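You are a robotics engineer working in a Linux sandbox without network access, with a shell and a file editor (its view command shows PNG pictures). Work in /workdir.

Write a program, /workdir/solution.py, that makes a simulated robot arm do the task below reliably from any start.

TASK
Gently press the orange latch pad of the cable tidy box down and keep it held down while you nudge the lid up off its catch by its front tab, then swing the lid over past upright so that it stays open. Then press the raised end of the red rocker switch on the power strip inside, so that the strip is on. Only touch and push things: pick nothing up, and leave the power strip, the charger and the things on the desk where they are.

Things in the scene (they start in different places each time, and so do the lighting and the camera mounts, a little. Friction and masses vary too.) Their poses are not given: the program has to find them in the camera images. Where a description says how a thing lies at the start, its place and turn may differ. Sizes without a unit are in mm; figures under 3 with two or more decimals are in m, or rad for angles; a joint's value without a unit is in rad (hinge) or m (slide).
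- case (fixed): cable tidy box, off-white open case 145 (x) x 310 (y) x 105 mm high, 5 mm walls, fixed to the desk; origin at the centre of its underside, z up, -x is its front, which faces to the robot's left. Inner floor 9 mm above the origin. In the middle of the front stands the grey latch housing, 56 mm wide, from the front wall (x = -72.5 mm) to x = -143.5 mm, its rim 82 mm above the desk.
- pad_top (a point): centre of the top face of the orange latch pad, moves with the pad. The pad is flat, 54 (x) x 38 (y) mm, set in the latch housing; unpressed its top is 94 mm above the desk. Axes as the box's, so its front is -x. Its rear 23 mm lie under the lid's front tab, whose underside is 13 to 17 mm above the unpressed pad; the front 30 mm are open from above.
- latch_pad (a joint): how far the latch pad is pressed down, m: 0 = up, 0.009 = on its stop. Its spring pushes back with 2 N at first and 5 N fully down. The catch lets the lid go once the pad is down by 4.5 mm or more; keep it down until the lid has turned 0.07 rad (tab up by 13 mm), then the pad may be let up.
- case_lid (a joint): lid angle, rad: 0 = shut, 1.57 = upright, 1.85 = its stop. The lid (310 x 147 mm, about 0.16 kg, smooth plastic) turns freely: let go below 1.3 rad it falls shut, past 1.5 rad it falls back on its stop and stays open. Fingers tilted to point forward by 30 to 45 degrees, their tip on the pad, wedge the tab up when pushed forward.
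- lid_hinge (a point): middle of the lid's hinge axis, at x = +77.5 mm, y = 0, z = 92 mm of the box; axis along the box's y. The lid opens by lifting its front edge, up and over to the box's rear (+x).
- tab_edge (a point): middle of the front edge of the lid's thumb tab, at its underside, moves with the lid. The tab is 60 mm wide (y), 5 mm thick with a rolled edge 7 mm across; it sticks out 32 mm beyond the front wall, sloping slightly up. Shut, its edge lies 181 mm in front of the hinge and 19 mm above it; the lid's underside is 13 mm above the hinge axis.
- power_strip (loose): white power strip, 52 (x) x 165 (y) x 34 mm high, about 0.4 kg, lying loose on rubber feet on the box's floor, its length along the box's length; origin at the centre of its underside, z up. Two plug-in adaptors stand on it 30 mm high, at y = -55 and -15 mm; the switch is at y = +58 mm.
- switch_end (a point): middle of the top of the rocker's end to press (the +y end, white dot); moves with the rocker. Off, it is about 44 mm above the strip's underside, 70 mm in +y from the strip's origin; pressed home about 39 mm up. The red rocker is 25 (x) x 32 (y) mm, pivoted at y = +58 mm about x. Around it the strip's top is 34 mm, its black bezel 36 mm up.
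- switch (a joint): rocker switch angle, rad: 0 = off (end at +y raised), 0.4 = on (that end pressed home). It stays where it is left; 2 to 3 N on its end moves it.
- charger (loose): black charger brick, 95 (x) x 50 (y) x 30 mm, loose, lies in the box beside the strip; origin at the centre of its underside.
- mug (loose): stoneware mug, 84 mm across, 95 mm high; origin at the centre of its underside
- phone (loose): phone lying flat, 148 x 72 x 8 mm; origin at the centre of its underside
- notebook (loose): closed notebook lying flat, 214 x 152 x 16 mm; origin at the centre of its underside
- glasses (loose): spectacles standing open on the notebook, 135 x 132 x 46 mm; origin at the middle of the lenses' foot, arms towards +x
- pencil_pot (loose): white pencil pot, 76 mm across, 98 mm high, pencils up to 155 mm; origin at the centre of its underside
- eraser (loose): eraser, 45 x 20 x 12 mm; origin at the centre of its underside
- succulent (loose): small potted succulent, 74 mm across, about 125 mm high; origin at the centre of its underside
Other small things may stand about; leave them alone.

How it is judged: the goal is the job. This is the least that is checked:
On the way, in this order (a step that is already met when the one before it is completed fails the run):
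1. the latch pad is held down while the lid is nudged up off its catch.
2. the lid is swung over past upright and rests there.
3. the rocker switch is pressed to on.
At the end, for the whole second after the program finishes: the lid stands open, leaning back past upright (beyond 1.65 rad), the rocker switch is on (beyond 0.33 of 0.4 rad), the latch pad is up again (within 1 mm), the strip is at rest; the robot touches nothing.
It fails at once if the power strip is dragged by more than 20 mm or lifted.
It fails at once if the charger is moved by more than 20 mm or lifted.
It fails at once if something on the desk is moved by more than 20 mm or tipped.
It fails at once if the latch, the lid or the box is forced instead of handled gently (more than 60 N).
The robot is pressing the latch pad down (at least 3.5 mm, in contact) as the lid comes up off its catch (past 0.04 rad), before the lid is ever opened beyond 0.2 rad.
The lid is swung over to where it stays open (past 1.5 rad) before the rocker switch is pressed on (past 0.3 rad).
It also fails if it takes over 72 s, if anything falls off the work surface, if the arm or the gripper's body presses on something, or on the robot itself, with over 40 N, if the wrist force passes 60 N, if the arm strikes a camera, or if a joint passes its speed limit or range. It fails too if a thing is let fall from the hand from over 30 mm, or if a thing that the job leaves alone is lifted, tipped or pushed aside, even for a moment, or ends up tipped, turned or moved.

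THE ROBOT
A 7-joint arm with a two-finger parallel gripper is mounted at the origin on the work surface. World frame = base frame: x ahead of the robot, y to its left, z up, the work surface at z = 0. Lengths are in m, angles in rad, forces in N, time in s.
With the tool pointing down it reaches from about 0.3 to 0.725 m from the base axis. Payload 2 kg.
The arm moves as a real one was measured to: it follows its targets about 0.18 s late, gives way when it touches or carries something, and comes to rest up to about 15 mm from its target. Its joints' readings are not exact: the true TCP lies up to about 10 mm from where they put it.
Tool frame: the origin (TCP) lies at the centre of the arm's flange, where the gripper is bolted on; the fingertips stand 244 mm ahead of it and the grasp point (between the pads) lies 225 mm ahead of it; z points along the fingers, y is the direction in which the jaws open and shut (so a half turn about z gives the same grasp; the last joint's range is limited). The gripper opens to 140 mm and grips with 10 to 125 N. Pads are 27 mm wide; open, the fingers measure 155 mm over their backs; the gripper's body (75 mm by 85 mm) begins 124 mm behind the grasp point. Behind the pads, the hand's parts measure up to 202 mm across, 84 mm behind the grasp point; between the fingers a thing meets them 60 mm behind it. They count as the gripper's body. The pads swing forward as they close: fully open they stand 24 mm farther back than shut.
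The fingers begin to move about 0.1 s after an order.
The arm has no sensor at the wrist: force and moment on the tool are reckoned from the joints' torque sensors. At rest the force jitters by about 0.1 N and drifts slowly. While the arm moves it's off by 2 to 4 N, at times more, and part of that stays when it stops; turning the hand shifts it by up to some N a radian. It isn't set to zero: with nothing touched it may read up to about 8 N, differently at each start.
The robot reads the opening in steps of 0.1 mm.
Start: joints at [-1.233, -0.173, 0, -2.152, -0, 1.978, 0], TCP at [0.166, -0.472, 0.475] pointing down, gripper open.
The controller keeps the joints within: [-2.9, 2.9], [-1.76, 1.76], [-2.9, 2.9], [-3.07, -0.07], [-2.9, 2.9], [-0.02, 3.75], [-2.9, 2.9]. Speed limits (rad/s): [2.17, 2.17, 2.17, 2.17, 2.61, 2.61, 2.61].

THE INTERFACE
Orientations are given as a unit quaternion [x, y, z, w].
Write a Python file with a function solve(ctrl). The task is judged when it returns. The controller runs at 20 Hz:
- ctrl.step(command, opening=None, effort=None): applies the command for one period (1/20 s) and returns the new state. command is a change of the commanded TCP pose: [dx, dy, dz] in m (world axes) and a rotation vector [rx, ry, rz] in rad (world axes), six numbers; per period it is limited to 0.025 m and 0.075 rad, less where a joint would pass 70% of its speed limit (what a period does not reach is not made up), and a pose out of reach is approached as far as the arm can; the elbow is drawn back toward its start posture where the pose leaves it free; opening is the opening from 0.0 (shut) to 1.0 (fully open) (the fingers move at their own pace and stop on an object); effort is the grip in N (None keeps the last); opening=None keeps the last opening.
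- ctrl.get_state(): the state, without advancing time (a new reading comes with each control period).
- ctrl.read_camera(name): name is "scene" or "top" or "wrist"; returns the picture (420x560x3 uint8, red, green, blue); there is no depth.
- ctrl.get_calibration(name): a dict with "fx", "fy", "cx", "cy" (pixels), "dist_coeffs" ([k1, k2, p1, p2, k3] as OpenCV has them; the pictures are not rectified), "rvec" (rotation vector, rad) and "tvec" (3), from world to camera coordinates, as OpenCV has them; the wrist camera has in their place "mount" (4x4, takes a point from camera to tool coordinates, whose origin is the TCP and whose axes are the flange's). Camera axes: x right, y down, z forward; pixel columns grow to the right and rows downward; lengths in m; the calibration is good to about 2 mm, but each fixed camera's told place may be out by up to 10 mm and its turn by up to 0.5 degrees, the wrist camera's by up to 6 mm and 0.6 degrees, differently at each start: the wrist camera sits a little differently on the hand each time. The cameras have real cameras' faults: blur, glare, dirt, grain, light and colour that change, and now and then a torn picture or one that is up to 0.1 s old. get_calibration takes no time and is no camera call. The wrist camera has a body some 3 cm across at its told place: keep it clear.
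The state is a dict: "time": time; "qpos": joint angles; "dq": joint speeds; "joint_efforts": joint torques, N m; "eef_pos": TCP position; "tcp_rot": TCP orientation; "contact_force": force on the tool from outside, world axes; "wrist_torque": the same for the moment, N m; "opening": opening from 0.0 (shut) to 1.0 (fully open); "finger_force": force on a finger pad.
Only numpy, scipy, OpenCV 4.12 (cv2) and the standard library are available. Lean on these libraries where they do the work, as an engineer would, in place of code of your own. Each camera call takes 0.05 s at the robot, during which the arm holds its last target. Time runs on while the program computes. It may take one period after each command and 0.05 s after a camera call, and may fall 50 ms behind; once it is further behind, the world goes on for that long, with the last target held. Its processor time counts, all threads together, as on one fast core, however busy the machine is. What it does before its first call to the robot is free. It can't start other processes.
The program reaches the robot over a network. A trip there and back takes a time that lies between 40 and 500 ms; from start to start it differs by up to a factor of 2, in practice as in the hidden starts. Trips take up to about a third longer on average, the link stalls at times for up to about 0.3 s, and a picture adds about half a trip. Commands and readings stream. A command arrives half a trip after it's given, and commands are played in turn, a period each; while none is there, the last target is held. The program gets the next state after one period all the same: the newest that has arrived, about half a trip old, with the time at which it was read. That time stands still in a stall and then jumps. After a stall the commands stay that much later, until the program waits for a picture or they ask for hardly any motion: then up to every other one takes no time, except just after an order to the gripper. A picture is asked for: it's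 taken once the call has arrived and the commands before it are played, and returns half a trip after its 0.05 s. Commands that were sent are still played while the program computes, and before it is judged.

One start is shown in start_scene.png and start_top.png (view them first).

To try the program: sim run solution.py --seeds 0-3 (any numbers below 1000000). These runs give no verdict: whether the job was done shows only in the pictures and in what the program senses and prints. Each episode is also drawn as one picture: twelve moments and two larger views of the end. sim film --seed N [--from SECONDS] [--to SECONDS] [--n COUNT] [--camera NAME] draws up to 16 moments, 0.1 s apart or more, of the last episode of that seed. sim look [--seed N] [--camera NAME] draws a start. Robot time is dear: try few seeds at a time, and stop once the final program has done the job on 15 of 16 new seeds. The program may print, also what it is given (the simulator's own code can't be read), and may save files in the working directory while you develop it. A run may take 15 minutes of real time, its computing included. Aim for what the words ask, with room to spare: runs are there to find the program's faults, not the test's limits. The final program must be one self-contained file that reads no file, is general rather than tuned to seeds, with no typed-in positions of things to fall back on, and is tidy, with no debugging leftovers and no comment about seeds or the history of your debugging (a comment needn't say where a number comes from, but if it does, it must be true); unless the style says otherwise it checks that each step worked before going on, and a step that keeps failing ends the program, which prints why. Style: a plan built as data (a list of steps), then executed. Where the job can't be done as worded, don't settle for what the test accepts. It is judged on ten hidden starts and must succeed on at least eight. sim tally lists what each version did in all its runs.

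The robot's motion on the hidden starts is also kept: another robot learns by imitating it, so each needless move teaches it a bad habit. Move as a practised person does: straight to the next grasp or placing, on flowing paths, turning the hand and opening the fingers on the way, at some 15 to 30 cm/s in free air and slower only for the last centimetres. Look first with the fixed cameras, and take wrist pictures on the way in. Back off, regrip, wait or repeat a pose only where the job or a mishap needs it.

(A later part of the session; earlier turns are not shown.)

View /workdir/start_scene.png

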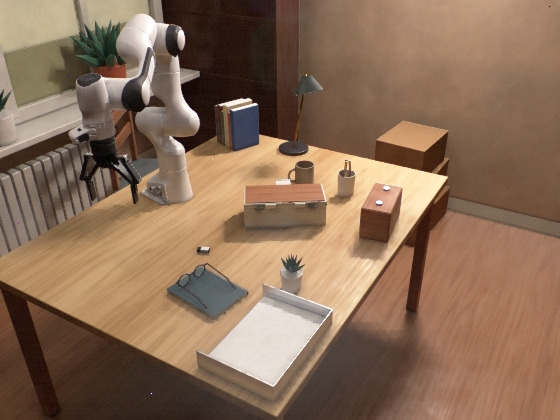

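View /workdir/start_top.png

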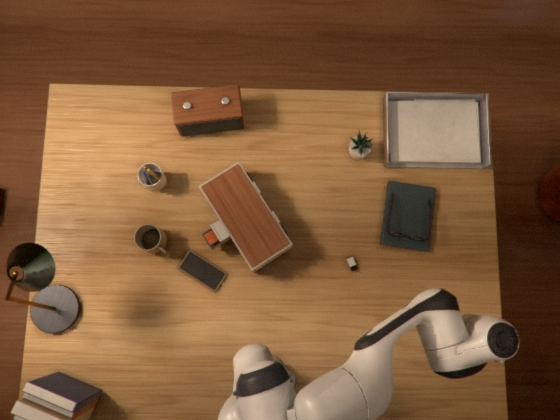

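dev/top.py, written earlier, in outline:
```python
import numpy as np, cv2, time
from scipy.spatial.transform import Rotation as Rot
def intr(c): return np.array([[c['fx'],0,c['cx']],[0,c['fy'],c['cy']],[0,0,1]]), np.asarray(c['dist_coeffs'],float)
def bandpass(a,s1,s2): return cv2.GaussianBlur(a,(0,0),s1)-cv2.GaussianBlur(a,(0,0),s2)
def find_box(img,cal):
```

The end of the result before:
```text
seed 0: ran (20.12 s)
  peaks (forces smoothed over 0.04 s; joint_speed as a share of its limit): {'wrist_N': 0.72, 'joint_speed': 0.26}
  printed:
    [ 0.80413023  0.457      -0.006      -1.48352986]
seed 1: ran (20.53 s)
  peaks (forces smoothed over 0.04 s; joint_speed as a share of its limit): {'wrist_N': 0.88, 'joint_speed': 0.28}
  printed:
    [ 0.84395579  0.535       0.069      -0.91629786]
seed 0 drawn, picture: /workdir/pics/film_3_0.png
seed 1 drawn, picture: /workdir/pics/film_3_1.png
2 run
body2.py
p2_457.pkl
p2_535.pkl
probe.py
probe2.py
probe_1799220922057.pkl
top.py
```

```bash
cd /workdir; cat > dev/a2.py <<'E'
import cv2,numpy as np,pickle,glob
from scipy.spatial.transform import Rotation as Rot
np.set_printoptions(precision=1,suppress=True,linewidth=200)
rows=[]
for f in ['dev/p2_457.pkl','dev/p2_535.pkl']:
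    d=pickle.load(open(f,'rb')); B=Rot.from_euler('z',d['b'][3]); o=np.r_[d['b'][1:3],0]
    rows.append(np.hstack([cv2.resize(d['pics'][i][1],None,fx=1.6,fy=1.6,interpolation=cv2.INTER_CUBIC) for i in (2,3)]))
    print([(p[2]['time'],p[3]['time'],p[4]) for p in d['pics']])
    for i,(t,q,s) in enumerate(d['log']):
        if i%4: continue
        R=Rot.from_quat(s['tcp_rot']); tip=s['eef_pos']+R.apply([0,0,.244])
        print(i,round(s['time'],2),B.inv().apply(t-o)*1000,B.inv().apply(tip-t)*1000,np.degrees(B.inv().apply((R*Rot.from_quat(q).inv()).as_rotvec())),B.inv().apply(s['contact_force']), s['qpos'] if i%40==0 else '')
cv2.imwrite('m.png',np.vstack(rows)[...,::-1])
E
python3 dev/a2.py
```

View /workdir/m.png

```text
[(0.1833, 0.45, 0), (5.2, 5.4667, 95), (6.2167, 6.4833, 110), (8.0833, 8.35, 142), (17.95, 18.2417, 334), (18.2417, 18.4917, 334), (18.4917, 18.75, 334)]
0 0.5 [ 439.  -330.5  232. ] [ 0.  -0.1 -0. ] [ 0.  -0.1 -0. ] [-1.6  2.3 -4.1] [-1.2 -0.2  0.  -2.2  0.   2.   0. ]
4 0.7 [ 438.2 -327.5  232. ] [ 0.8 -3.1 -0. ] [ 0.1 -0.4 -1.1] [-1.4  2.2 -4.2] 
8 0.9 [ 435.9 -320.5  232.1] [ 3.  -9.7 -0. ] [ 0.3 -0.9 -3.6] [-2.1  2.4 -4.5] 
12 1.1 [ 431.  -309.6  232.2] [  6.2 -16.2  -0.4] [ 0.5 -1.8 -6.7] [-2.2  1.3 -5. ] 
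16 1.3 [ 422.2 -294.9  232.6] [  9.2 -22.3  -1.3] [ 0.8 -2.4 -9.2] [-2.6  0.  -3.9] 
20 1.5 [ 408.  -276.8  233.3] [ 15.9 -27.8  -1.7] [  1.3  -2.8 -11.4] [-4.   0.5 -4.7] 
24 1.7 [ 386.9 -255.5  234.3] [ 26.  -31.8  -2.5] [  2.   -3.  -13.4] [-1.7 -1.1 -4.3] 
28 1.9 [ 358.1 -231.7  235.7] [ 37.6 -33.9  -3.5] [  2.9  -2.8 -15.3] [-0.9 -0.4 -4.3] 
32 2.1 [ 321.3 -206.   237.1] [ 50.7 -35.4  -4.8] [  3.6  -2.5 -16.8] [-1.7 -2.1 -4.8] 
36 2.29 [ 277.1 -179.1  238.5] [ 66.1 -36.5  -7.3] [  4.2  -1.9 -18.3] [-1.8 -2.7 -4.1] 
40 2.5 [ 226.6 -151.9  239.5] [ 76.8 -33.   -7.5] [  4.5  -0.9 -18.9] [-1.3 -2.4 -4.6] [-1.  -0.2  0.2 -2.1 -0.   1.8 -0.4]
44 2.7 [ 171.9 -125.2  239.7] [ 84.6 -29.   -3.8] [  4.9  -0.1 -19.5] [-0.7 -3.2 -4.9] 
48 2.9 [ 115.4 -100.1  238.8] [ 86.7 -24.8  -0.2] [  5.1   0.9 -19.7] [ 0.4 -3.  -3.3] 
52 3.1 [ 59.7 -77.1 236.5] [ 83.4 -23.1   1.9] [  5.1   1.7 -19.7] [ 0.9 -3.3 -3. ] 
56 3.3 [  7.4 -57.  232.7] [ 76.7 -25.6   4.8] [  5.2   2.1 -19.3] [ 1.  -5.  -4.4] 
60 3.5 [-39.5 -40.2 227.2] [ 69.1 -28.8   5.5] [  5.    2.4 -18.5] [ 1.3 -4.2 -2.8] 
64 3.7 [-79.3 -26.7 220.2] [ 60.5 -27.    7.5] [  4.5   2.8 -17.4] [ 2.9 -4.  -2.9] 
68 3.9 [-111.4  -16.5  212. ] [ 50.1 -22.8   9.2] [  3.9   3.2 -16.2] [ 3.6 -4.7 -2.8] 
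72 4.1 [-135.6   -9.4  203.3] [ 38.5 -18.2  10. ] [  3.2   3.5 -14.8] [ 5.3 -4.4 -2.4] 
76 4.29 [-152.7   -4.7  194.4] [ 27.6 -14.2  10. ] [  2.5   3.6 -13.5] [ 4.9 -3.6 -2.3] 
80 4.49 [-163.8   -2.1  186.3] [ 16.6 -12.4   9.6] [  1.7   3.2 -11.6] [ 5.9 -2.7 -1.5] [ 0.   0.2  0.6 -1.9 -0.5  1.6 -0.5]
84 4.7 [-170.4   -0.7  179.4] [  8.6 -10.9  10.1] [ 0.9  2.4 -9.6] [ 5.3 -3.3 -0.6] 
88 4.9 [-173.9   -0.2  174.5] [ 0.7 -6.2  9.7] [ 0.5  2.1 -7.7] [ 5.6 -3.2 -2. ] 
92 5.1 [-175.3   -0.   171.9] [-3.9 -3.8  6. ] [ 0.3  1.7 -5.5] [ 6.  -3.8 -1.4] 
96 5.56 [-175.5    0.   171.6] [-7.3 -2.5 -2.5] [-0.1  0.8 -2.4] [ 6.7 -2.4 -1.8] 
100 5.77 [-175.5    0.   171.6] [-6.6 -1.8 -2.8] [-0.1  0.7 -2.3] [ 6.2 -2.6 -1.5] 
104 5.97 [-175.5    0.   171.6] [-5.7 -0.5 -3.2] [-0.   0.5 -2.2] [ 7.  -2.2 -1.4] 
108 6.17 [-175.5    0.   171.6] [-5.2  0.6 -3.4] [ 0.1  0.3 -2. ] [ 5.2 -2.  -2.1] 
112 6.63 [-171.2    0.   166.5] [-8.5  2.7  2.3] [ 0.4 -0.1 -1.7] [ 5.5 -2.9 -1.1] 
116 6.83 [-165.4    0.   159.6] [-13.5   3.6   8.4] [ 0.4 -0.1 -1.7] [ 5.2 -3.2 -2.4] 
120 7.03 [-159.6    0.   152.7] [-14.3   4.3   9. ] [ 0.4 -0.  -1.8] [ 6.9 -2.1 -2.6] [ 0.5  0.2  0.3 -2.  -0.6  1.7 -0.7]
124 7.23 [-153.8   -0.   145.8] [-14.1   4.1   8. ] [ 0.3 -0.  -1.9] [ 5.2 -1.2 -2.2] 
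128 7.43 [-148.    -0.   138.9] [-14.4   3.6   7.5] [ 0.2  0.  -2. ] [ 7.5 -1.6 -2. ] 
132 7.63 [-146.6   -0.   137.1] [-10.4   3.    2.2] [ 0.1  0.1 -2.1] [ 4.9 -2.2 -1.8] 
136 7.83 [-146.6   -0.   137.1] [-5.7  2.3 -3.5] [ 0.   0.2 -2.2] [ 6.1 -2.1 -0.9] 
140 8.03 [-146.6   -0.   137.1] [-4.9  2.4 -3.8] [ 0.1  0.1 -2.1] [ 5.8 -1.6 -1.1] 
144 8.5 [-149.6   -0.   137.1] [-1.8  3.1 -2.4] [ 0.3 -0.1 -1.9] [ 6.2 -2.6 -0.5] 
148 8.7 [-153.6    0.   137.1] [ 1.9  3.2 -2.4] [ 0.4 -0.1 -1.9] [ 6.2 -2.9 -0.6] 
152 8.9 [-157.6    0.   137.1] [ 3.7  2.8 -2.1] [ 0.4 -0.2 -1.6] [ 6.4 -2.6 -2. ] 
156 9.09 [-161.6    0.   137.1] [ 5.1  2.2 -1.9] [ 0.5 -0.3 -1.2] [ 7.  -3.6 -1.7] 
160 9.29 [-165.6   -0.   137.1] [ 6.8  1.8 -1.6] [ 0.5 -0.4 -0.9] [ 7.  -1.6 -0.7] [ 0.6  0.2  0.1 -2.1 -0.6  1.8 -0.7]
164 9.45 [-166.6    0.   137.1] [ 6.   1.4 -1.4] [ 0.6 -0.4 -0.6] [ 6.7 -2.8 -2.1] 
168 9.7 [-166.6    0.   137.1] [ 3.5  0.9 -1.1] [ 0.6 -0.5 -0.3] [ 8.3 -2.7 -1.7] 
172 9.89 [-166.6    0.   137.1] [ 3.6  1.1 -0.8] [ 0.7 -0.6 -0.2] [ 8.4 -2.8 -0.6] 
176 10.1 [-163.6    0.   137.1] [ 1.3  1.4 -0.5] [ 0.8 -0.7 -0.3] [ 6.9 -2.7 -0.3] 
180 10.29 [-159.6   -0.   137.1] [-2.3  1.6 -0.2] [ 0.8 -0.8 -0.3] [ 7.1 -2.  -1.2] 
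184 10.5 [-155.6   -0.   137.1] [-4.2  2.7  0.1] [ 0.9 -0.9 -0.5] [ 5.  -2.6 -1.7] 
188 10.7 [-151.6   -0.   137.1] [-5.2  4.1  0.2] [ 1.1 -0.9 -0.9] [ 5.7 -1.8 -0.9] 
192 10.89 [-147.6    0.   137.1] [-6.6  5.4  0.3] [ 1.1 -0.9 -1.1] [ 5.3 -2.8 -0.6] 
196 11.1 [-146.6   -0.   137.1] [-4.8  6.8  0.4] [ 1.  -0.9 -1.2] [ 6.6 -3.3 -2.6] 
200 11.29 [-146.6   -0.   137.1] [-2.1  7.6  0.1] [ 1.  -0.9 -1.3] [ 6.4 -4.4 -2.6] [ 0.7  0.2 -0.  -2.1 -0.6  1.8 -0.7]
204 11.49 [-146.6   -0.   137.1] [-1.   7.7 -0.2] [ 0.9 -0.9 -1.4] [ 5.6 -3.5 -2.4] 
208 11.69 [-146.6    3.   137.1] [-1.3  4.6 -0. ] [ 1.  -0.9 -1.3] [ 5.5 -3.1 -1.8] 
212 11.9 [-146.6    7.   137.1] [-1.3  0.8  0.1] [ 1.  -0.9 -1.3] [ 5.9 -1.7 -2.3] 
216 12.1 [-146.6   11.   137.1] [-0.4 -2.  -0.1] [ 1.  -0.8 -1.2] [ 6.2 -2.4 -1.8] 
220 12.3 [-146.6   15.   137.1] [ 0.9 -4.3 -0.4] [ 1.  -0.7 -1.2] [ 4.7 -3.5 -1.9] 
224 12.49 [-146.6   19.   137.1] [ 2.  -6.9 -0.6] [ 1.  -0.6 -1.2] [ 5.6 -1.4 -1.1] 
228 12.69 [-146.6   20.   137.1] [ 3.  -6.3 -0.8] [ 1.  -0.4 -1.1] [ 5.4 -2.5 -1.9] 
232 12.9 [-146.6   20.   137.1] [ 3.6 -4.   0.3] [ 1.  -0.3 -1.1] [ 6.6 -2.4 -1.4] 
236 13.1 [-146.6   20.   137.1] [ 3.8 -3.1  1. ] [ 1.1 -0.3 -1.1] [ 6.6 -1.6 -1.3] 
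240 13.3 [-146.6   17.   137.1] [ 3.6 -0.1  1.1] [ 1.1 -0.3 -1. ] [ 7.5 -2.4 -1.7] [ 0.7  0.2 -0.1 -2.  -0.6  1.8 -0.7]
244 13.5 [-146.6   13.   137.1] [3.5 4.  1.2] [ 1.1 -0.3 -1. ] [ 6.6 -3.2 -1.2] 
248 13.7 [-146.6    9.   137.1] [2.4 7.7 1.2] [ 1.1 -0.3 -0.9] [ 7.5 -2.5 -1.9] 
252 13.9 [-146.6    5.   137.1] [ 0.6 11.4  1.2] [ 1.1 -0.3 -0.6] [ 4.9 -3.1 -0.9] 
256 14.1 [-146.6    1.   137.1] [-1.  15.   1.2] [ 1.1 -0.3 -0.4] [ 5.8 -3.  -1.1] 
260 14.3 [-146.6   -0.   137.1] [-1.9 14.7  0.5] [ 1.  -0.4 -0.3] [ 6.4 -2.9 -1.3] 
264 14.5 [-146.6   -0.   137.1] [-2.1 12.3 -1. ] [ 0.7 -0.5 -0.1] [ 6.4 -2.2 -0.8] 
268 14.69 [-146.6   -0.   137.1] [-2.1 11.5 -1.4] [ 0.7 -0.6 -0. ] [ 6.8 -2.2 -2.4] 
272 14.9 [-146.6   -0.   140.1] [-1.9 11.6 -4.1] [ 0.7 -0.6 -0. ] [ 7.1 -1.9 -1.9] 
276 15.1 [-146.6   -0.   144.1] [-1.9 11.8 -7.7] [ 0.8 -0.6 -0. ] [ 6.6 -2.4 -1.5] 
280 15.3 [-146.6   -0.   148.1] [-2.5 12.5 -9.2] [ 1.  -0.4 -0. ] [ 7.6 -1.8 -1.8] [ 0.8  0.2 -0.1 -2.1 -0.6  1.8 -0.7]
284 15.5 [-146.6   -0.   152.1] [-2.4 12.3 -9.2] [ 1.2 -0.4 -0.1] [ 6.7 -3.3 -2. ] 
288 15.7 [-146.6   -0.   156.1] [-2.  11.7 -9.3] [ 1.3 -0.4 -0.3] [ 5.  -0.7 -1.4] 
292 15.9 [-146.6   -0.   157.1] [-1.7 11.  -6.6] [ 1.5 -0.4 -0.4] [ 5.1 -3.  -2.2] 
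296 16.09 [-146.6   -0.   157.1] [-1.4 10.6 -3.6] [ 1.6 -0.4 -0.5] [ 5.  -2.4 -2. ] 
300 16.3 [-146.6   -0.   157.1] [-1.4 10.5 -3. ] [ 1.6 -0.4 -0.5] [ 6.  -2.4 -2.1] 
304 16.49 [-146.6   -0.   154.1] [-1.4 10.5  0.1] [ 1.6 -0.4 -0.5] [ 5.9 -2.5 -2.1] 
308 16.7 [-146.6   -0.   150.1] [-1.4 10.5  4.1] [ 1.6 -0.4 -0.5] [ 5.6 -2.7 -2.2] 
312 16.9 [-146.6   -0.   146.1] [-1.5 10.3  7.9] [ 1.6 -0.3 -0.5] [ 6.2 -1.8 -2.1] 
316 17.1 [-146.6   -0.   142.1] [-0.5  8.9 10.9] [ 1.4 -0.4 -0.5] [ 5.8 -1.6 -1.1] 
320 17.3 [-146.6   -0.   138.1] [ 0.9  6.8 13.2] [ 1.2 -0.6 -0.5] [ 6.4 -1.9 -2. ] [ 0.8  0.2 -0.1 -2.1 -0.6  1.8 -0.7]
324 17.5 [-146.6   -0.   137.1] [ 1.2  5.8 11.3] [ 1.  -0.7 -0.4] [ 8.7 -3.1 -2.6] 
328 17.7 [-146.6   -0.   137.1] [1.  5.6 7.2] [ 0.8 -0.6 -0.3] [ 5.3 -3.1 -1.8] 
332 17.9 [-146.6   -0.   137.1] [1.2 5.6 5.8] [ 0.7 -0.7 -0.2] [ 4.6 -2.9 -1.7] 
[(0.225, 0.525, 0), (5.2833, 5.6, 95), (6.3417, 6.6667, 110), (8.2583, 8.5917, 142), (18.1917, 18.5167, 334), (18.5167, 18.8167, 334), (18.8167, 19.1417, 334)]
0 0.58 [ 204.6 -622.2  232. ] [-0.  -0.1  0. ] [-0.  -0.1 -0.1] [ 2.6 -2.3 -1.2] [-1.2 -0.2  0.  -2.2 -0.   2.   0. ]
4 0.78 [ 205.6 -619.2  232. ] [-1.  -3.1  0. ] [-0.1 -0.4 -1.4] [ 2.5 -2.3 -1.2] 
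8 0.98 [ 207.4 -612.   232.1] [ -2.7 -10.1  -0.1] [-0.3 -0.9 -4.3] [ 1.8 -2.3 -0.7] 
12 1.18 [ 209.  -600.1  232.2] [ -3.4 -18.2  -0.3] [-0.5 -1.8 -8.3] [ 1.6 -1.2 -0.6] 
16 1.38 [ 209.  -582.9  232.6] [ -3.5 -25.9  -1.3] [ -0.5  -2.6 -11.5] [ 2.4 -1.1 -0.3] 
20 1.58 [ 205.9 -559.7  233.3] [ -0.3 -34.9  -1.8] [ -0.2  -3.3 -14.4] [ 2.3 -1.3 -2. ] 
24 1.77 [ 198.3 -530.   234.3] [  7.3 -45.5  -2.6] [  0.4  -3.9 -17.3] [ 1.9 -1.4 -1.7] 
28 1.98 [ 184.9 -493.8  235.7] [ 17.6 -53.9  -3.7] [  1.4  -4.2 -19.4] [ 3.4 -1.2 -0.4] 
32 2.18 [ 165.3 -451.6  237.1] [ 30.6 -64.2  -5.9] [  2.3  -4.1 -21.4] [ 2.3 -1.3 -1.5] 
36 2.38 [ 139.4 -404.1  238.5] [ 46.  -72.8  -7.9] [  3.2  -3.5 -23. ] [ 0.8  0.9 -2.8] 
40 2.58 [ 108.  -352.9  239.5] [ 61.2 -77.5  -4.6] [  4.2  -2.9 -24.3] [ 2.6  1.4 -2.1] [-1.  -0.2  0.2 -2.1 -0.   1.8 -0.5]
44 2.77 [  72.4 -299.7  239.7] [ 71.6 -80.5  -1.6] [  5.2  -2.1 -25.6] [ 0.7  0.9 -1.8] 
48 2.98 [  34.4 -246.8  238.8] [ 73.  -76.3   0.2] [  5.7  -0.9 -25.5] [ 0.5  1.6 -2.6] 
52 3.18 [  -4.1 -196.3  236.5] [ 71.1 -72.4   1.9] [  5.9   0.2 -25.4] [-1.   2.2 -2.8] 
56 3.37 [ -41.  -150.   232.7] [ 69.  -71.6   4.5] [  6.2   1.2 -26.1] [-2.8  3.6 -2. ] 
60 3.58 [ -74.6 -109.5  227.2] [ 58.2 -66.5   8.7] [  5.9   1.7 -24.6] [-2.9  4.6 -1.1] 
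64 3.77 [-103.6  -75.9  220.2] [ 47.6 -65.7  10.1] [  4.9   2.1 -23.4] [-3.3  2.  -3.5] 
68 3.98 [-127.1  -49.5  212. ] [ 39.3 -58.8  12.8] [  3.9   2.5 -21.9] [-4.7  0.8 -3.4] 
72 4.18 [-145.1  -29.9  203.2] [ 30.2 -46.   13.9] [  3.1   2.8 -19.6] [-3.8  1.1 -3.5] 
76 4.38 [-158.   -16.5  194.4] [ 21.6 -33.8  14.1] [  2.3   3.  -17.6] [-6.8  0.4 -4.3] 
80 4.58 [-166.4   -8.1  186.3] [ 12.  -19.4  15.9] [  1.7   3.1 -15.3] [-6.1 -1.5 -2.7] [ 0.1 -0.   0.7 -2.1 -0.5  1.8 -0.8]
84 4.78 [-171.5   -3.4  179.4] [ 4.  -9.5 14. ] [  1.2   2.9 -12.7] [-5.3 -1.1 -4. ] 
88 4.98 [-174.2   -1.   174.5] [-1.2 -3.4  8. ] [ 0.6  2.5 -9.9] [-5.  -3.2 -2.6] 
92 5.17 [-175.4   -0.1  171.9] [-4.2  0.6  0.8] [ 0.2  2.2 -7.3] [-6.6 -1.3 -2.7] 
96 5.69 [-175.5    0.   171.6] [-5.8  2.6 -6.6] [-0.1  1.1 -2.5] [-6.2 -3.  -3.2] 
100 5.9 [-175.5    0.   171.6] [-5.5  2.6 -6. ] [-0.   1.  -2.4] [-6.  -3.2 -3.1] 
104 6.1 [-175.5    0.   171.6] [-5.   2.7 -5.8] [-0.   1.  -2.3] [-6.3 -3.  -3.2] 
108 6.3 [-175.5    0.   171.6] [-4.8  2.9 -5.7] [-0.   1.  -2.2] [-7.2 -3.6 -3.7] 
112 6.82 [-171.2    0.   166.5] [-9.3  3.3 -0.2] [-0.   1.  -2.1] [-6.5 -2.1 -3.5] 
116 7.02 [-165.4    0.   159.6] [-14.1   3.    6.5] [-0.   0.9 -2. ] [-4.9 -1.6 -3.1] 
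120 7.22 [-159.6    0.   152.7] [-13.7   2.1  10. ] [-0.1  0.8 -1.9] [-5.6 -2.2 -3.1] [ 0.5 -0.1  0.4 -2.3 -0.7  2.  -0.9]
124 7.42 [-153.8   -0.   145.8] [-12.1   0.9  12. ] [-0.1  0.7 -1.7] [-6.6 -3.4 -3.7] 
128 7.62 [-148.     0.   138.9] [-11.6   0.   14.1] [-0.2  0.6 -1.4] [-6.4 -2.  -4.3] 
132 7.82 [-146.6    0.   137.1] [-7.1 -0.3  9.8] [-0.3  0.6 -1.1] [-5.6 -2.8 -2.9] 
136 8.01 [-146.6    0.   137.1] [-1.7 -0.5  3.5] [-0.6  0.7 -0.9] [-4.7 -1.5 -3.6] 
140 8.21 [-146.6    0.   137.1] [-0.6 -0.5  1.4] [-0.7  0.7 -0.9] [-6.  -1.5 -2.6] 
144 8.73 [-149.6    0.   137.1] [ 1.3 -0.2  1.4] [-0.7  0.8 -0.7] [-5.9 -2.9 -3. ] 
148 8.93 [-153.6    0.   137.1] [ 5.  -0.1  1.4] [-0.7  0.8 -0.7] [-5.7 -3.2 -3.5] 
152 9.14 [-157.6    0.   137.1] [5.9 0.7 1.4] [-0.7  0.8 -0.3] [-4.4 -3.  -2.6] 
156 9.34 [-161.6    0.   137.1] [5.8 1.7 1.4] [-0.5  0.8 -0. ] [-5.9 -2.3 -3. ] 
160 9.53 [-165.6    0.   137.1] [6.  2.6 1.2] [-0.4  0.8  0.2] [-5.7 -2.4 -3.3] [ 0.6 -0.   0.2 -2.4 -0.8  2.1 -0.9]
164 9.74 [-166.6    0.   137.1] [2.9 3.4 0.8] [-0.2  0.8  0.4] [-5.4 -2.4 -2.4] 
168 9.94 [-166.6    0.   137.1] [-0.4  3.7  0.4] [-0.1  0.8  0.6] [-5.7 -3.8 -4.5] 
172 10.14 [-166.6    0.   137.1] [-1.   3.6  0.3] [-0.1  0.8  0.6] [-4.4 -3.  -3.9] 
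176 10.34 [-163.6    0.   137.1] [-3.7  3.5  0.3] [-0.1  0.8  0.5] [-4.3 -2.5 -4.2] 
180 10.53 [-159.6    0.   137.1] [-7.5  3.4  0.3] [-0.1  0.8  0.5] [-5.4 -2.2 -4.2] 
184 10.74 [-155.6    0.   137.1] [-8.5  2.8  0.2] [-0.1  0.8  0.1] [-4.2 -1.9 -3.4] 
188 10.94 [-151.6    0.   137.1] [-8.7  1.8  0.2] [-0.1  0.9 -0.4] [-5.6 -2.  -4.8] 
192 11.13 [-147.6    0.   137.1] [-9.3  1.   0.1] [-0.1  0.9 -0.8] [-5.6 -2.2 -5.2] 
196 11.34 [-146.6    0.   137.1] [-6.2  0.5  0.4] [-0.   0.8 -1.1] [-6.2 -1.7 -3.5] 
200 11.53 [-146.6    0.   137.1] [-2.4  0.3  0.9] [-0.   0.7 -1.4] [-4.4 -2.  -3.7] [ 0.7 -0.   0.1 -2.4 -0.8  2.  -0.9]
204 11.74 [-146.6    0.   137.1] [-1.6  0.3  1. ] [-0.   0.6 -1.4] [-5.3 -1.8 -4.6] 
208 11.94 [-146.6    3.   137.1] [-2.1 -2.6  1. ] [-0.   0.6 -1.4] [-4.6 -2.9 -4.4] 
212 12.14 [-146.6    7.   137.1] [-2.  -6.6  1. ] [-0.   0.6 -1.4] [-4.6 -2.8 -4.5] 
216 12.34 [-146.6   11.   137.1] [ -1.6 -10.4   1. ] [-0.   0.6 -1.3] [-4.7 -2.8 -3.7] 
220 12.53 [-146.6   15.   137.1] [ -1.5 -13.8   0.1] [-0.   0.7 -1.3] [-5.9 -2.6 -2.2] 
224 12.73 [-146.6   19.   137.1] [ -1.4 -16.3  -0.8] [ 0.   0.7 -1.2] [-6.4 -2.8 -2.1] 
228 12.94 [-146.6   20.   137.1] [ -1.6 -13.5  -0.8] [ 0.1  0.7 -1.2] [-5.9 -2.2 -3.6] 
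232 13.14 [-146.6   20.   137.1] [-1.8 -9.6 -1.1] [ 0.2  0.8 -1.3] [-5.2 -3.1 -3.5] 
236 13.33 [-146.6   20.   137.1] [-1.9 -8.4 -1.7] [ 0.2  0.8 -1.3] [-5.6 -2.1 -3.2] 
240 13.54 [-146.6   17.   137.1] [-1.9 -5.2 -1.7] [ 0.2  0.8 -1.3] [-5.5 -1.9 -2.6] [ 0.7 -0.   0.1 -2.3 -0.8  2.1 -0.9]
244 13.73 [-146.6   13.   137.1] [-2.  -1.2 -1.7] [ 0.2  0.8 -1.3] [-5.6 -2.  -2.9] 
248 13.94 [-146.6    9.   137.1] [-2.2  2.9 -1.7] [ 0.2  0.8 -1.2] [-5.7 -2.  -4.1] 
252 14.14 [-146.6    5.   137.1] [-2.5  7.  -1.7] [ 0.2  0.8 -1.2] [-5.9 -2.  -3.4] 
256 14.34 [-146.6    1.   137.1] [-2.7 10.7 -2. ] [ 0.1  0.8 -1.2] [-5.8 -2.8 -3.3] 
260 14.53 [-146.6    0.   137.1] [-2.7  9.4 -3.7] [-0.1  0.8 -1.1] [-5.8 -1.6 -4. ] 
264 14.74 [-146.6    0.   137.1] [-2.7  6.4 -5.5] [-0.4  0.7 -1.1] [-4.9 -1.6 -3.1] 
268 14.94 [-146.6    0.   137.1] [-2.6  5.6 -5.3] [-0.4  0.7 -1.1] [-6.7 -2.  -3.4] 
272 15.14 [-146.6    0.   140.1] [-2.6  5.6 -8. ] [-0.4  0.7 -1.1] [-5.3 -2.6 -3.3] 
276 15.33 [-146.6    0.   144.1] [ -2.6   5.6 -11.9] [-0.4  0.7 -1.1] [-5.2 -2.8 -4.1] 
280 15.54 [-146.6    0.   148.1] [ -2.8   6.7 -13.5] [-0.1  0.7 -1.1] [-5.2 -2.1 -5.2] [ 0.8 -0.   0.  -2.4 -0.8  2.1 -0.9]
284 15.72 [-146.6    0.   152.1] [ -2.9   7.9 -14. ] [ 0.3  0.7 -1.1] [-6.3 -3.  -4.2] 
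288 15.94 [-146.6    0.   156.1] [ -2.5   8.1 -13.5] [ 0.6  0.6 -1.2] [-5.7 -2.9 -4.2] 
292 16.13 [-146.6    0.   157.1] [ -1.9   8.  -10.7] [ 0.9  0.5 -1.3] [-4.6 -2.9 -4.5] 
296 16.33 [-146.6    0.   157.1] [-1.3  8.  -6.9] [ 1.   0.3 -1.3] [-5.4 -2.2 -4.3] 
300 16.53 [-146.6    0.   157.1] [-1.1  8.1 -5.7] [ 1.   0.3 -1.2] [-5.5 -2.7 -4.1] 
304 16.74 [-146.6    0.   154.1] [-1.1  8.1 -2.7] [ 1.   0.3 -1.2] [-5.5 -2.9 -3.7] 
308 16.94 [-146.6    0.   150.1] [-1.1  8.1  1.3] [ 1.   0.3 -1.2] [-5.5 -3.1 -3.9] 
312 17.14 [-146.6    0.   146.1] [-1.   7.4  4.8] [ 1.   0.3 -1.2] [-6.6 -2.4 -3.4] 
316 17.34 [-146.6    0.   142.1] [-0.6  5.1  7. ] [ 0.7  0.2 -1.2] [-5.  -1.8 -5.6] 
320 17.54 [-146.6    0.   138.1] [-0.2  2.6  9.1] [ 0.4  0.2 -1.2] [-5.8 -2.5 -3.5] [ 0.8 -0.   0.  -2.4 -0.8  2.  -0.9]
324 17.73 [-146.6    0.   137.1] [-0.3  0.9  7.9] [ 0.2  0.2 -1.2] [-6.6 -0.9 -3.6] 
328 17.94 [-146.6    0.   137.1] [-1.1  0.2  3.8] [-0.1  0.3 -1. ] [-5.9 -2.9 -3.4] 
332 18.13 [-146.6    0.   137.1] [-1.3  0.   2.6] [-0.2  0.4 -1. ] [-5.5 -2.7 -3.4]
```

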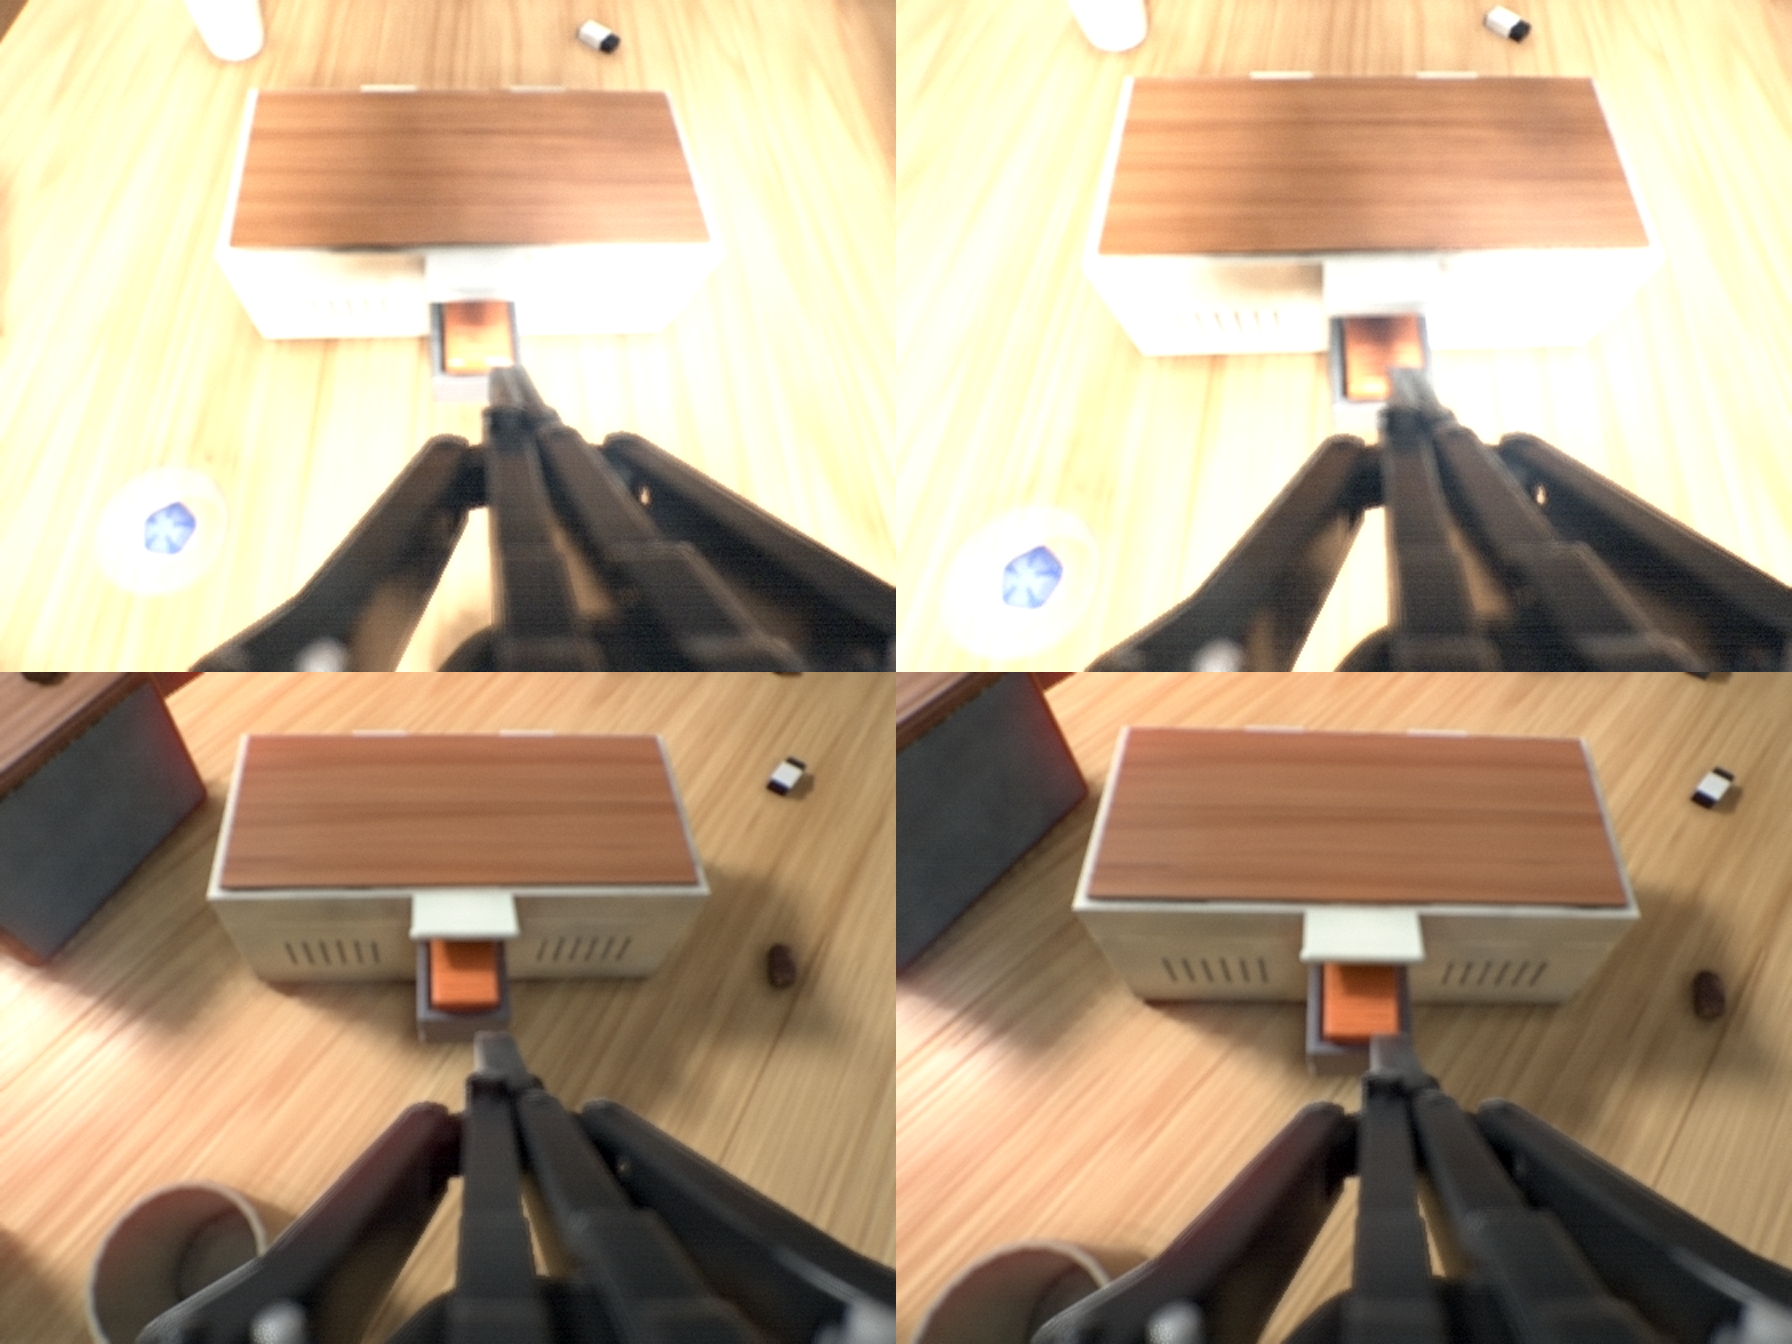

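```bash
cd /workdir; cat > dev/a3.py <<'E'
import cv2,numpy as np,pickle,glob,sys
sys.path.insert(0,'dev')
from top import intr
from scipy.spatial.transform import Rotation as Rot
def zoom(im,x0,y0,w,h,k,g=1.0):
    z=cv2.resize(im[y0:y0+h,x0:x0+w],None,fx=k,fy=k,interpolation=cv2.INTER_CUBIC)
    z=(255*(z/255.)**g).astype(np.uint8)
    for x in range(-(-x0//20)*20,x0+w,20):
        X=int((x-x0+.5)*k); cv2.putText(z,str(x),(X-12,12),0,.4,(0,0,255),1)
        for y in range(-(-y0//20)*20,y0+h,20): cv2.circle(z,(X,int((y-y0+.5)*k)),1,(0,255,0),-1)
    for y in range(-(-y0//20)*20,y0+h,20): cv2.putText(z,str(y),(0,int((y-y0+.5)*k)+4),0,.4,(0,0,255),1)
    return z
if __name__=='__main__':
  for f in ['dev/p2_457.pkl','dev/p2_535.pkl']:
    d=pickle.load(open(f,'rb')); c=d['cal']['wrist']; K,D=intr(c); T=np.linalg.inv(c['mount']); print(c['mount'][:3,3],K.ravel())
    P=np.array([[-13.5,7.5,244],[-13.5,-7.5,244],[13.5,-7.5,244],[-13.5,7.5,180],[-13.5,-7.5,180]])/1000
    print(cv2.projectPoints(P,cv2.Rodrigues(T[:3,:3])[0],T[:3,3],K,D)[0][:,0].round(1))
  im=d['pics'][2][1]
  cv2.imwrite('m.png',zoom(im,140,205,420,215,4,0.7)[...,::-1])
  cv2.imwrite('m2.png',zoom(d['pics'][3][1],100,20,380,250,5)[...,::-1])
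E
python3 dev/a3.py
```

View /workdir/m.png

View /workdir/m2.png

```text
[-0.07163635  0.02125854  0.01828981] [341.15375   0.      281.90625   0.      340.78625 209.00125   0.
   0.        1.     ]
[[302.2 221.9]
 [324.2 221.9]
 [323.1 259.2]
 [309.6 253.8]
 [339.5 253.8]]
[-0.07163544  0.02124824  0.01829406] [341.15375   0.      281.90625   0.      340.78625 209.00125   0.
   0.        1.     ]
[[302.2 221.9]
 [324.2 221.9]
 [323.1 259.2]
 [309.5 253.8]
 [339.5 253.8]]
```

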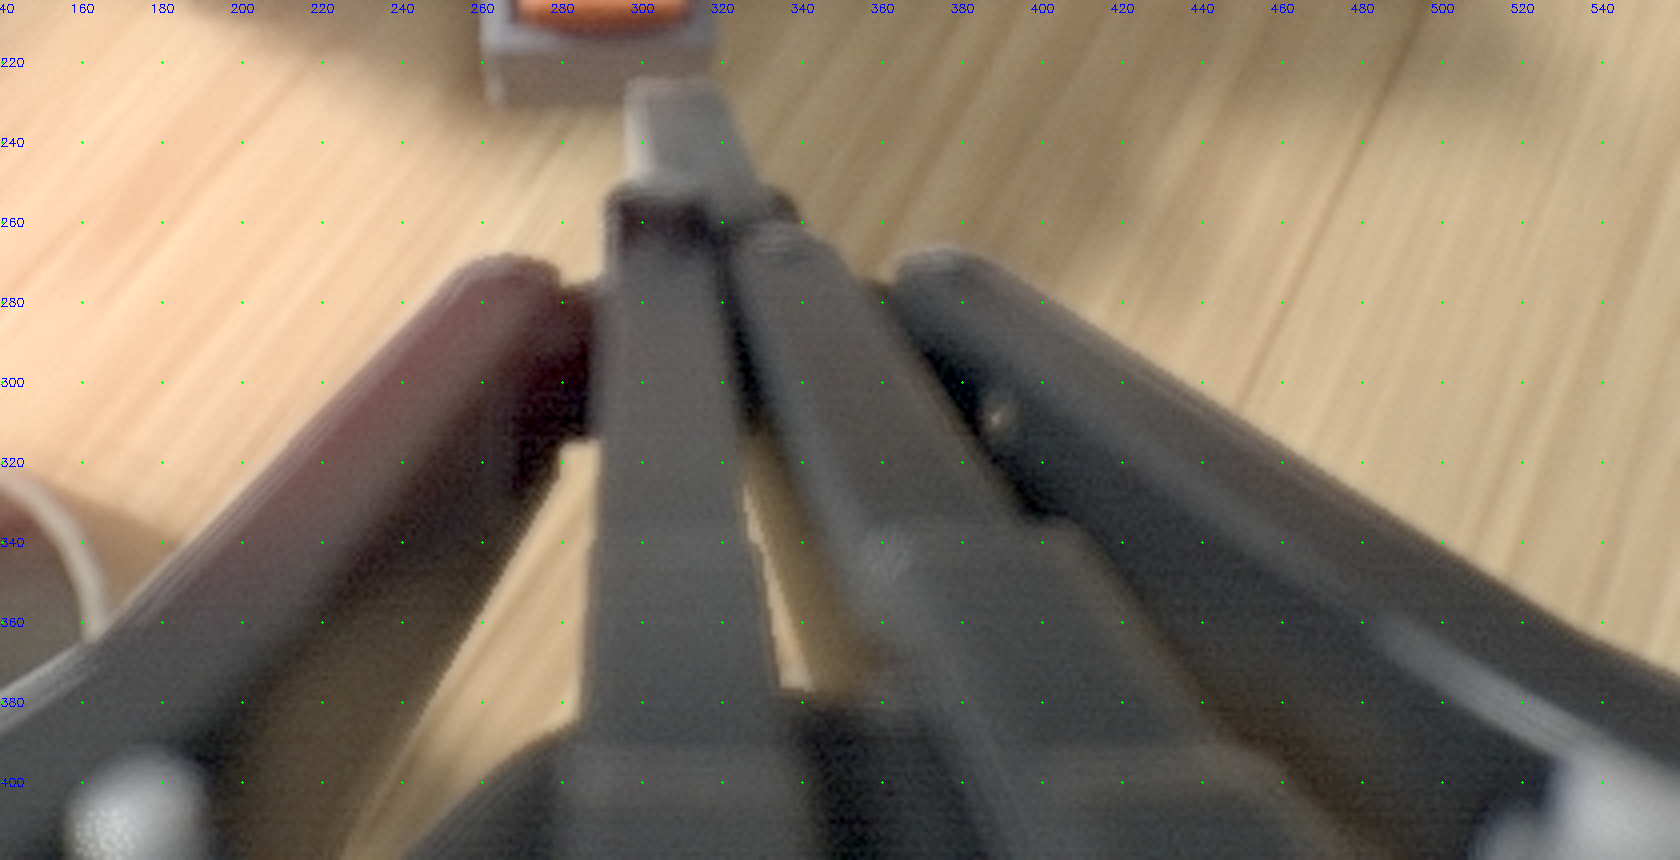

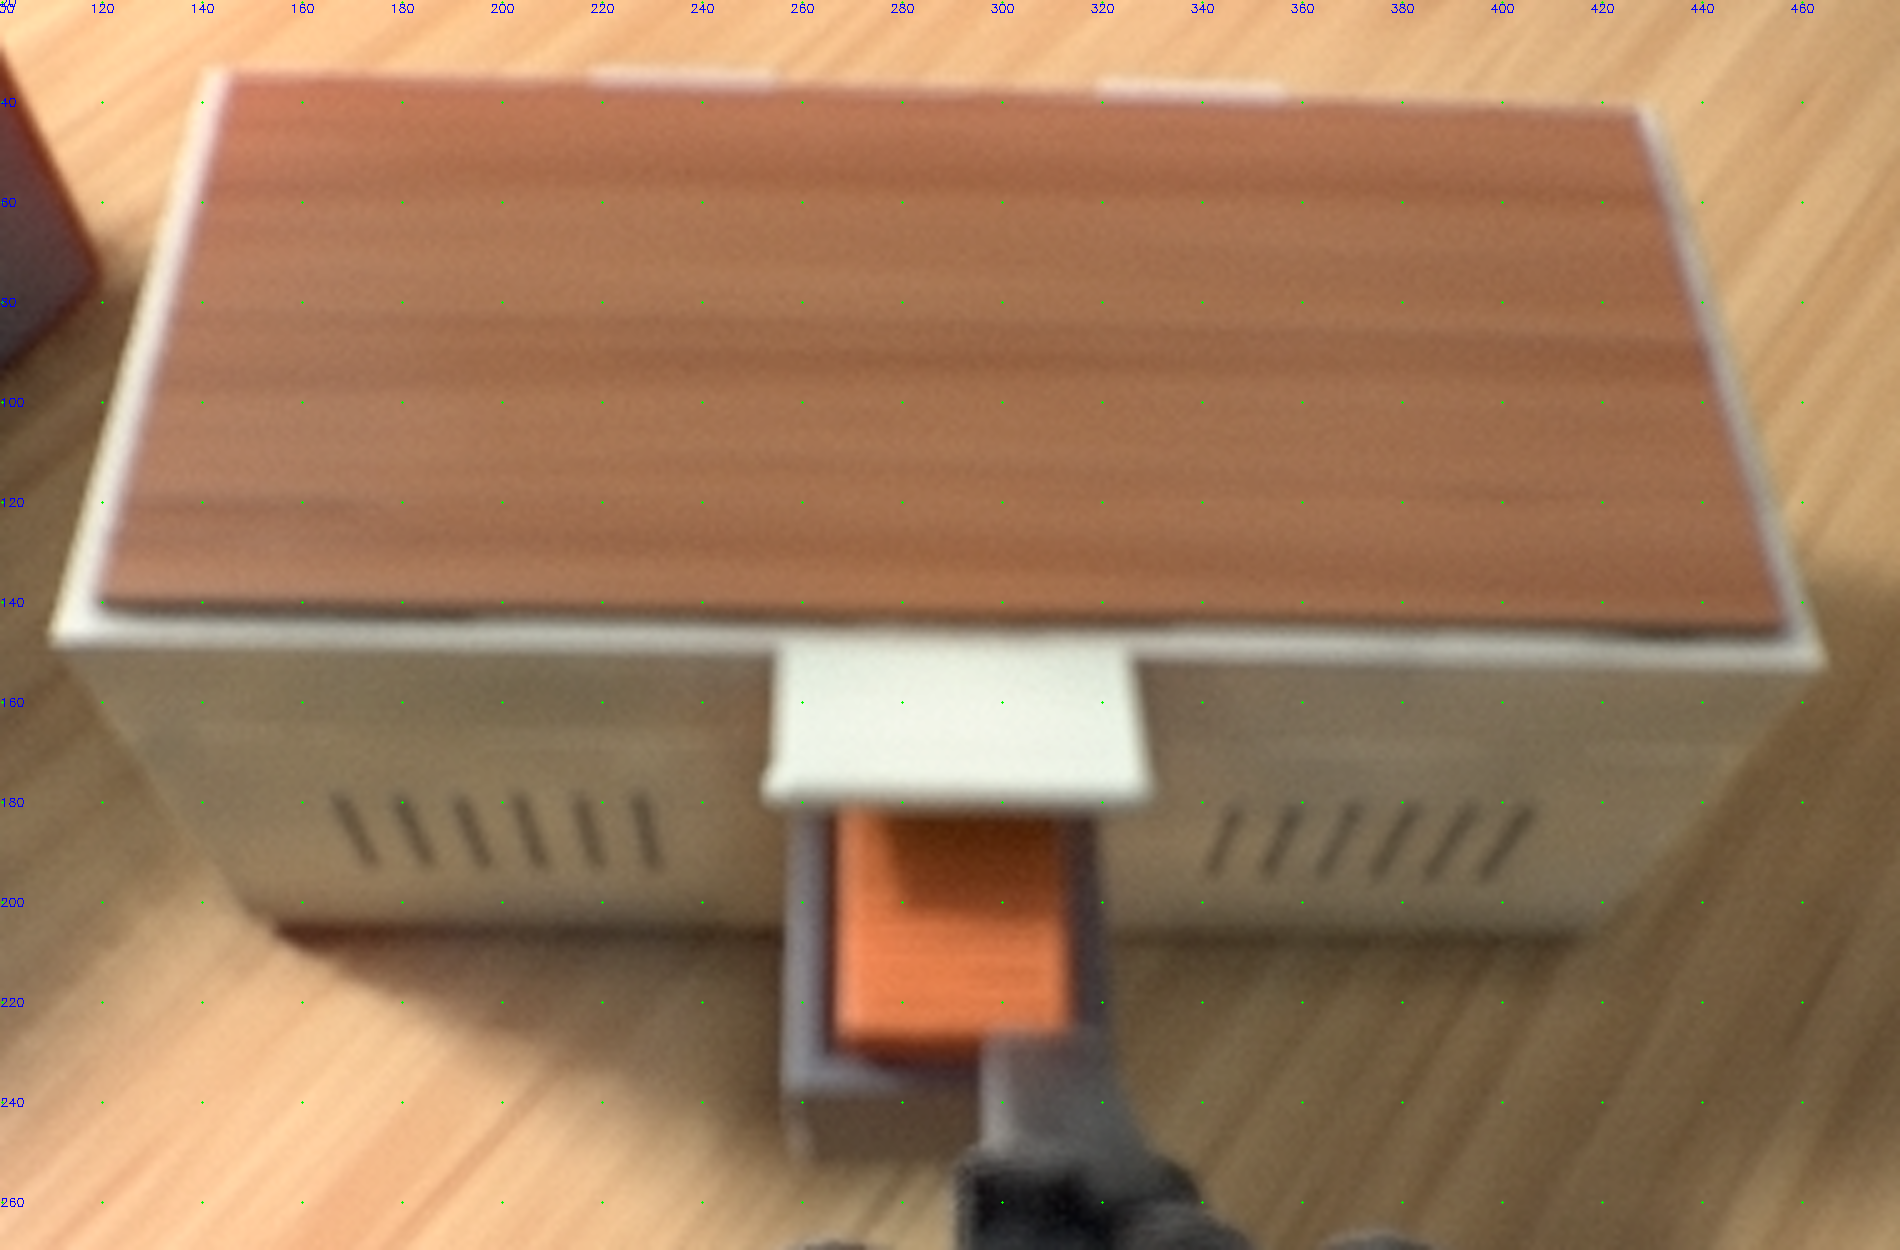

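```bash
cd /workdir; cat > dev/a4.py <<'E'
import cv2,numpy as np,pickle,sys
sys.path.insert(0,'dev')
from top import intr
from scipy.spatial.transform import Rotation as Rot
from scipy.optimize import least_squares
np.set_printoptions(precision=1,suppress=True,linewidth=200)
d=pickle.load(open('dev/p2_535.pkl','rb')); c=d['cal']['wrist']; K,D=intr(c); s=d['pics'][3][3]
Tt=np.eye(4); Tt[:3,:3]=Rot.from_quat(s['tcp_rot']).as_matrix(); Tt[:3,3]=s['eef_pos']; Tc=Tt@c['mount']; Ti=np.linalg.inv(Tc)
uv=np.array([(110,147),(464.5,153),(119.5,139),(457,144.5),(146,34.5),(427,42),(252,180),(329.5,181),(266.5,226.5),(314,227),(119.5,142.5),(457,148),(152,204.5),(420,207)])
def model(p):
    xl,zl,x0,x1,hy,zv=p
    return np.array([(xl,155,zl),(xl,-155,zl),(x0,hy,zv),(x0,-hy,zv),(x1,hy,zv),(x1,-hy,zv),(-104.5,30,113),(-104.5,-30,113),(-134.5,19,94),(-134.5,-19,94),(x0,hy,zl),(x0,-hy,zl),(-72.5,155,3),(-72.5,-155,3)])/1000
def f(p):
    W=(Rot.from_rotvec([p[4],p[5],0])*Rot.from_euler('z',p[3])).apply(model(p[6:]))+p[:3]
    u=cv2.projectPoints(W,cv2.Rodrigues(Ti[:3,:3])[0],Ti[:3,3],K,D)[0][:,0]
    w=np.ones((len(uv),2)); w[-2:]=[0.1,0.3]
    return np.r_[((u-uv)*w).ravel()*2,p[4:6]/0.01,(p[7]-110)/3,(p[6]+73)/2]
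r=least_squares(f,[*d['b'][1:3],0,d['b'][3],0,0,-73,110,-68,68,150,114],x_scale=[.001]*6+[1]*6)
print(r.x[:6]*1000,d['b']*1000,r.x[6:]);print(r.fun/2)
# finger outline, back-projected with the camera shifted so that the tip matches
M=c['mount'].copy()
def ray(u): 
    n=cv2.undistortPoints(np.array([[u]],float),K,D)[0,0]; return M[:3,:3]@[n[0],n[1],1]
v=ray((307.3,224.2)); k=(0.244-M[2,3])/v[2]; e=np.array([-0.0135,0,0.244])-(M[:3,3]+k*v); print(e*1000); M[:3,3]+=e
for u,x in [((296,226),-13.5),((296,249),-13.5),((319,226),-13.5),((328,249),-13.5),((291,256),-17),((290,273),-17),((255,271),-13.5),((165,361),-13.5),((266,268),-13.5),((277,273),-13.5),((364,272),-13.5),((376,265.5),-13.5),((388,268.5),-13.5),((530,360),-13.5),((289.5,320),-17),((285.5,378),-17),((325.5,326),-17),((334,372),-17)]:
    v=ray(u); k=(x/1000-M[0,3])/v[0]; print(u,(M[:3,3]+k*v)*1000)
E
python3 dev/a4.py
```

```text
[ 552.8   68.6   17.5 -926.7    1.6  -17.3] [ 844.   535.    69.  -916.3] [-66.6 102.7 -60.7  75.  147.7 106.1]
[-0.1  0.3  0.6 -0.  -1.3  0.5  0.4  0.6  0.6  0.4  0.5 -0.3  0.9  0.7 -0.4  0.7 -0.  -0.9  0.1 -0.9  0.2 -0.6 -1.4 -0.6 -0.6  0.4  0.2  0.6  0.1 -0.9 -1.2  1.6]
[-1.6 -4.   0. ]
(296, 226) [-13.5   7.9 239.3]
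(296, 249) [-13.5   9.8 192. ]
(319, 226) [-13.5  -7.5 239.3]
(328, 249) [-13.5  -7.4 192. ]
(291, 256) [-17.   13.  171.7]
(290, 273) [-17.   13.9 151.2]
(255, 271) [-13.5  29.4 161.7]
(165, 361) [-13.5  48.9  98.7]
(266, 268) [-13.5  24.6 165.3]
(277, 273) [-13.5  19.5 159.5]
(364, 272) [-13.5 -19.4 160.5]
(376, 265.5) [-13.5 -26.8 168.2]
(388, 268.5) [-13.5 -31.4 164.5]
(530, 360) [-13.5 -50.4  99.1]
(289.5, 320) [-17.   14.9 114.1]
(285.5, 378) [-17.   16.4  87.9]
(325.5, 326) [-17.    4.1 110.6]
(334, 372) [-17.    4.6  90. ]
```

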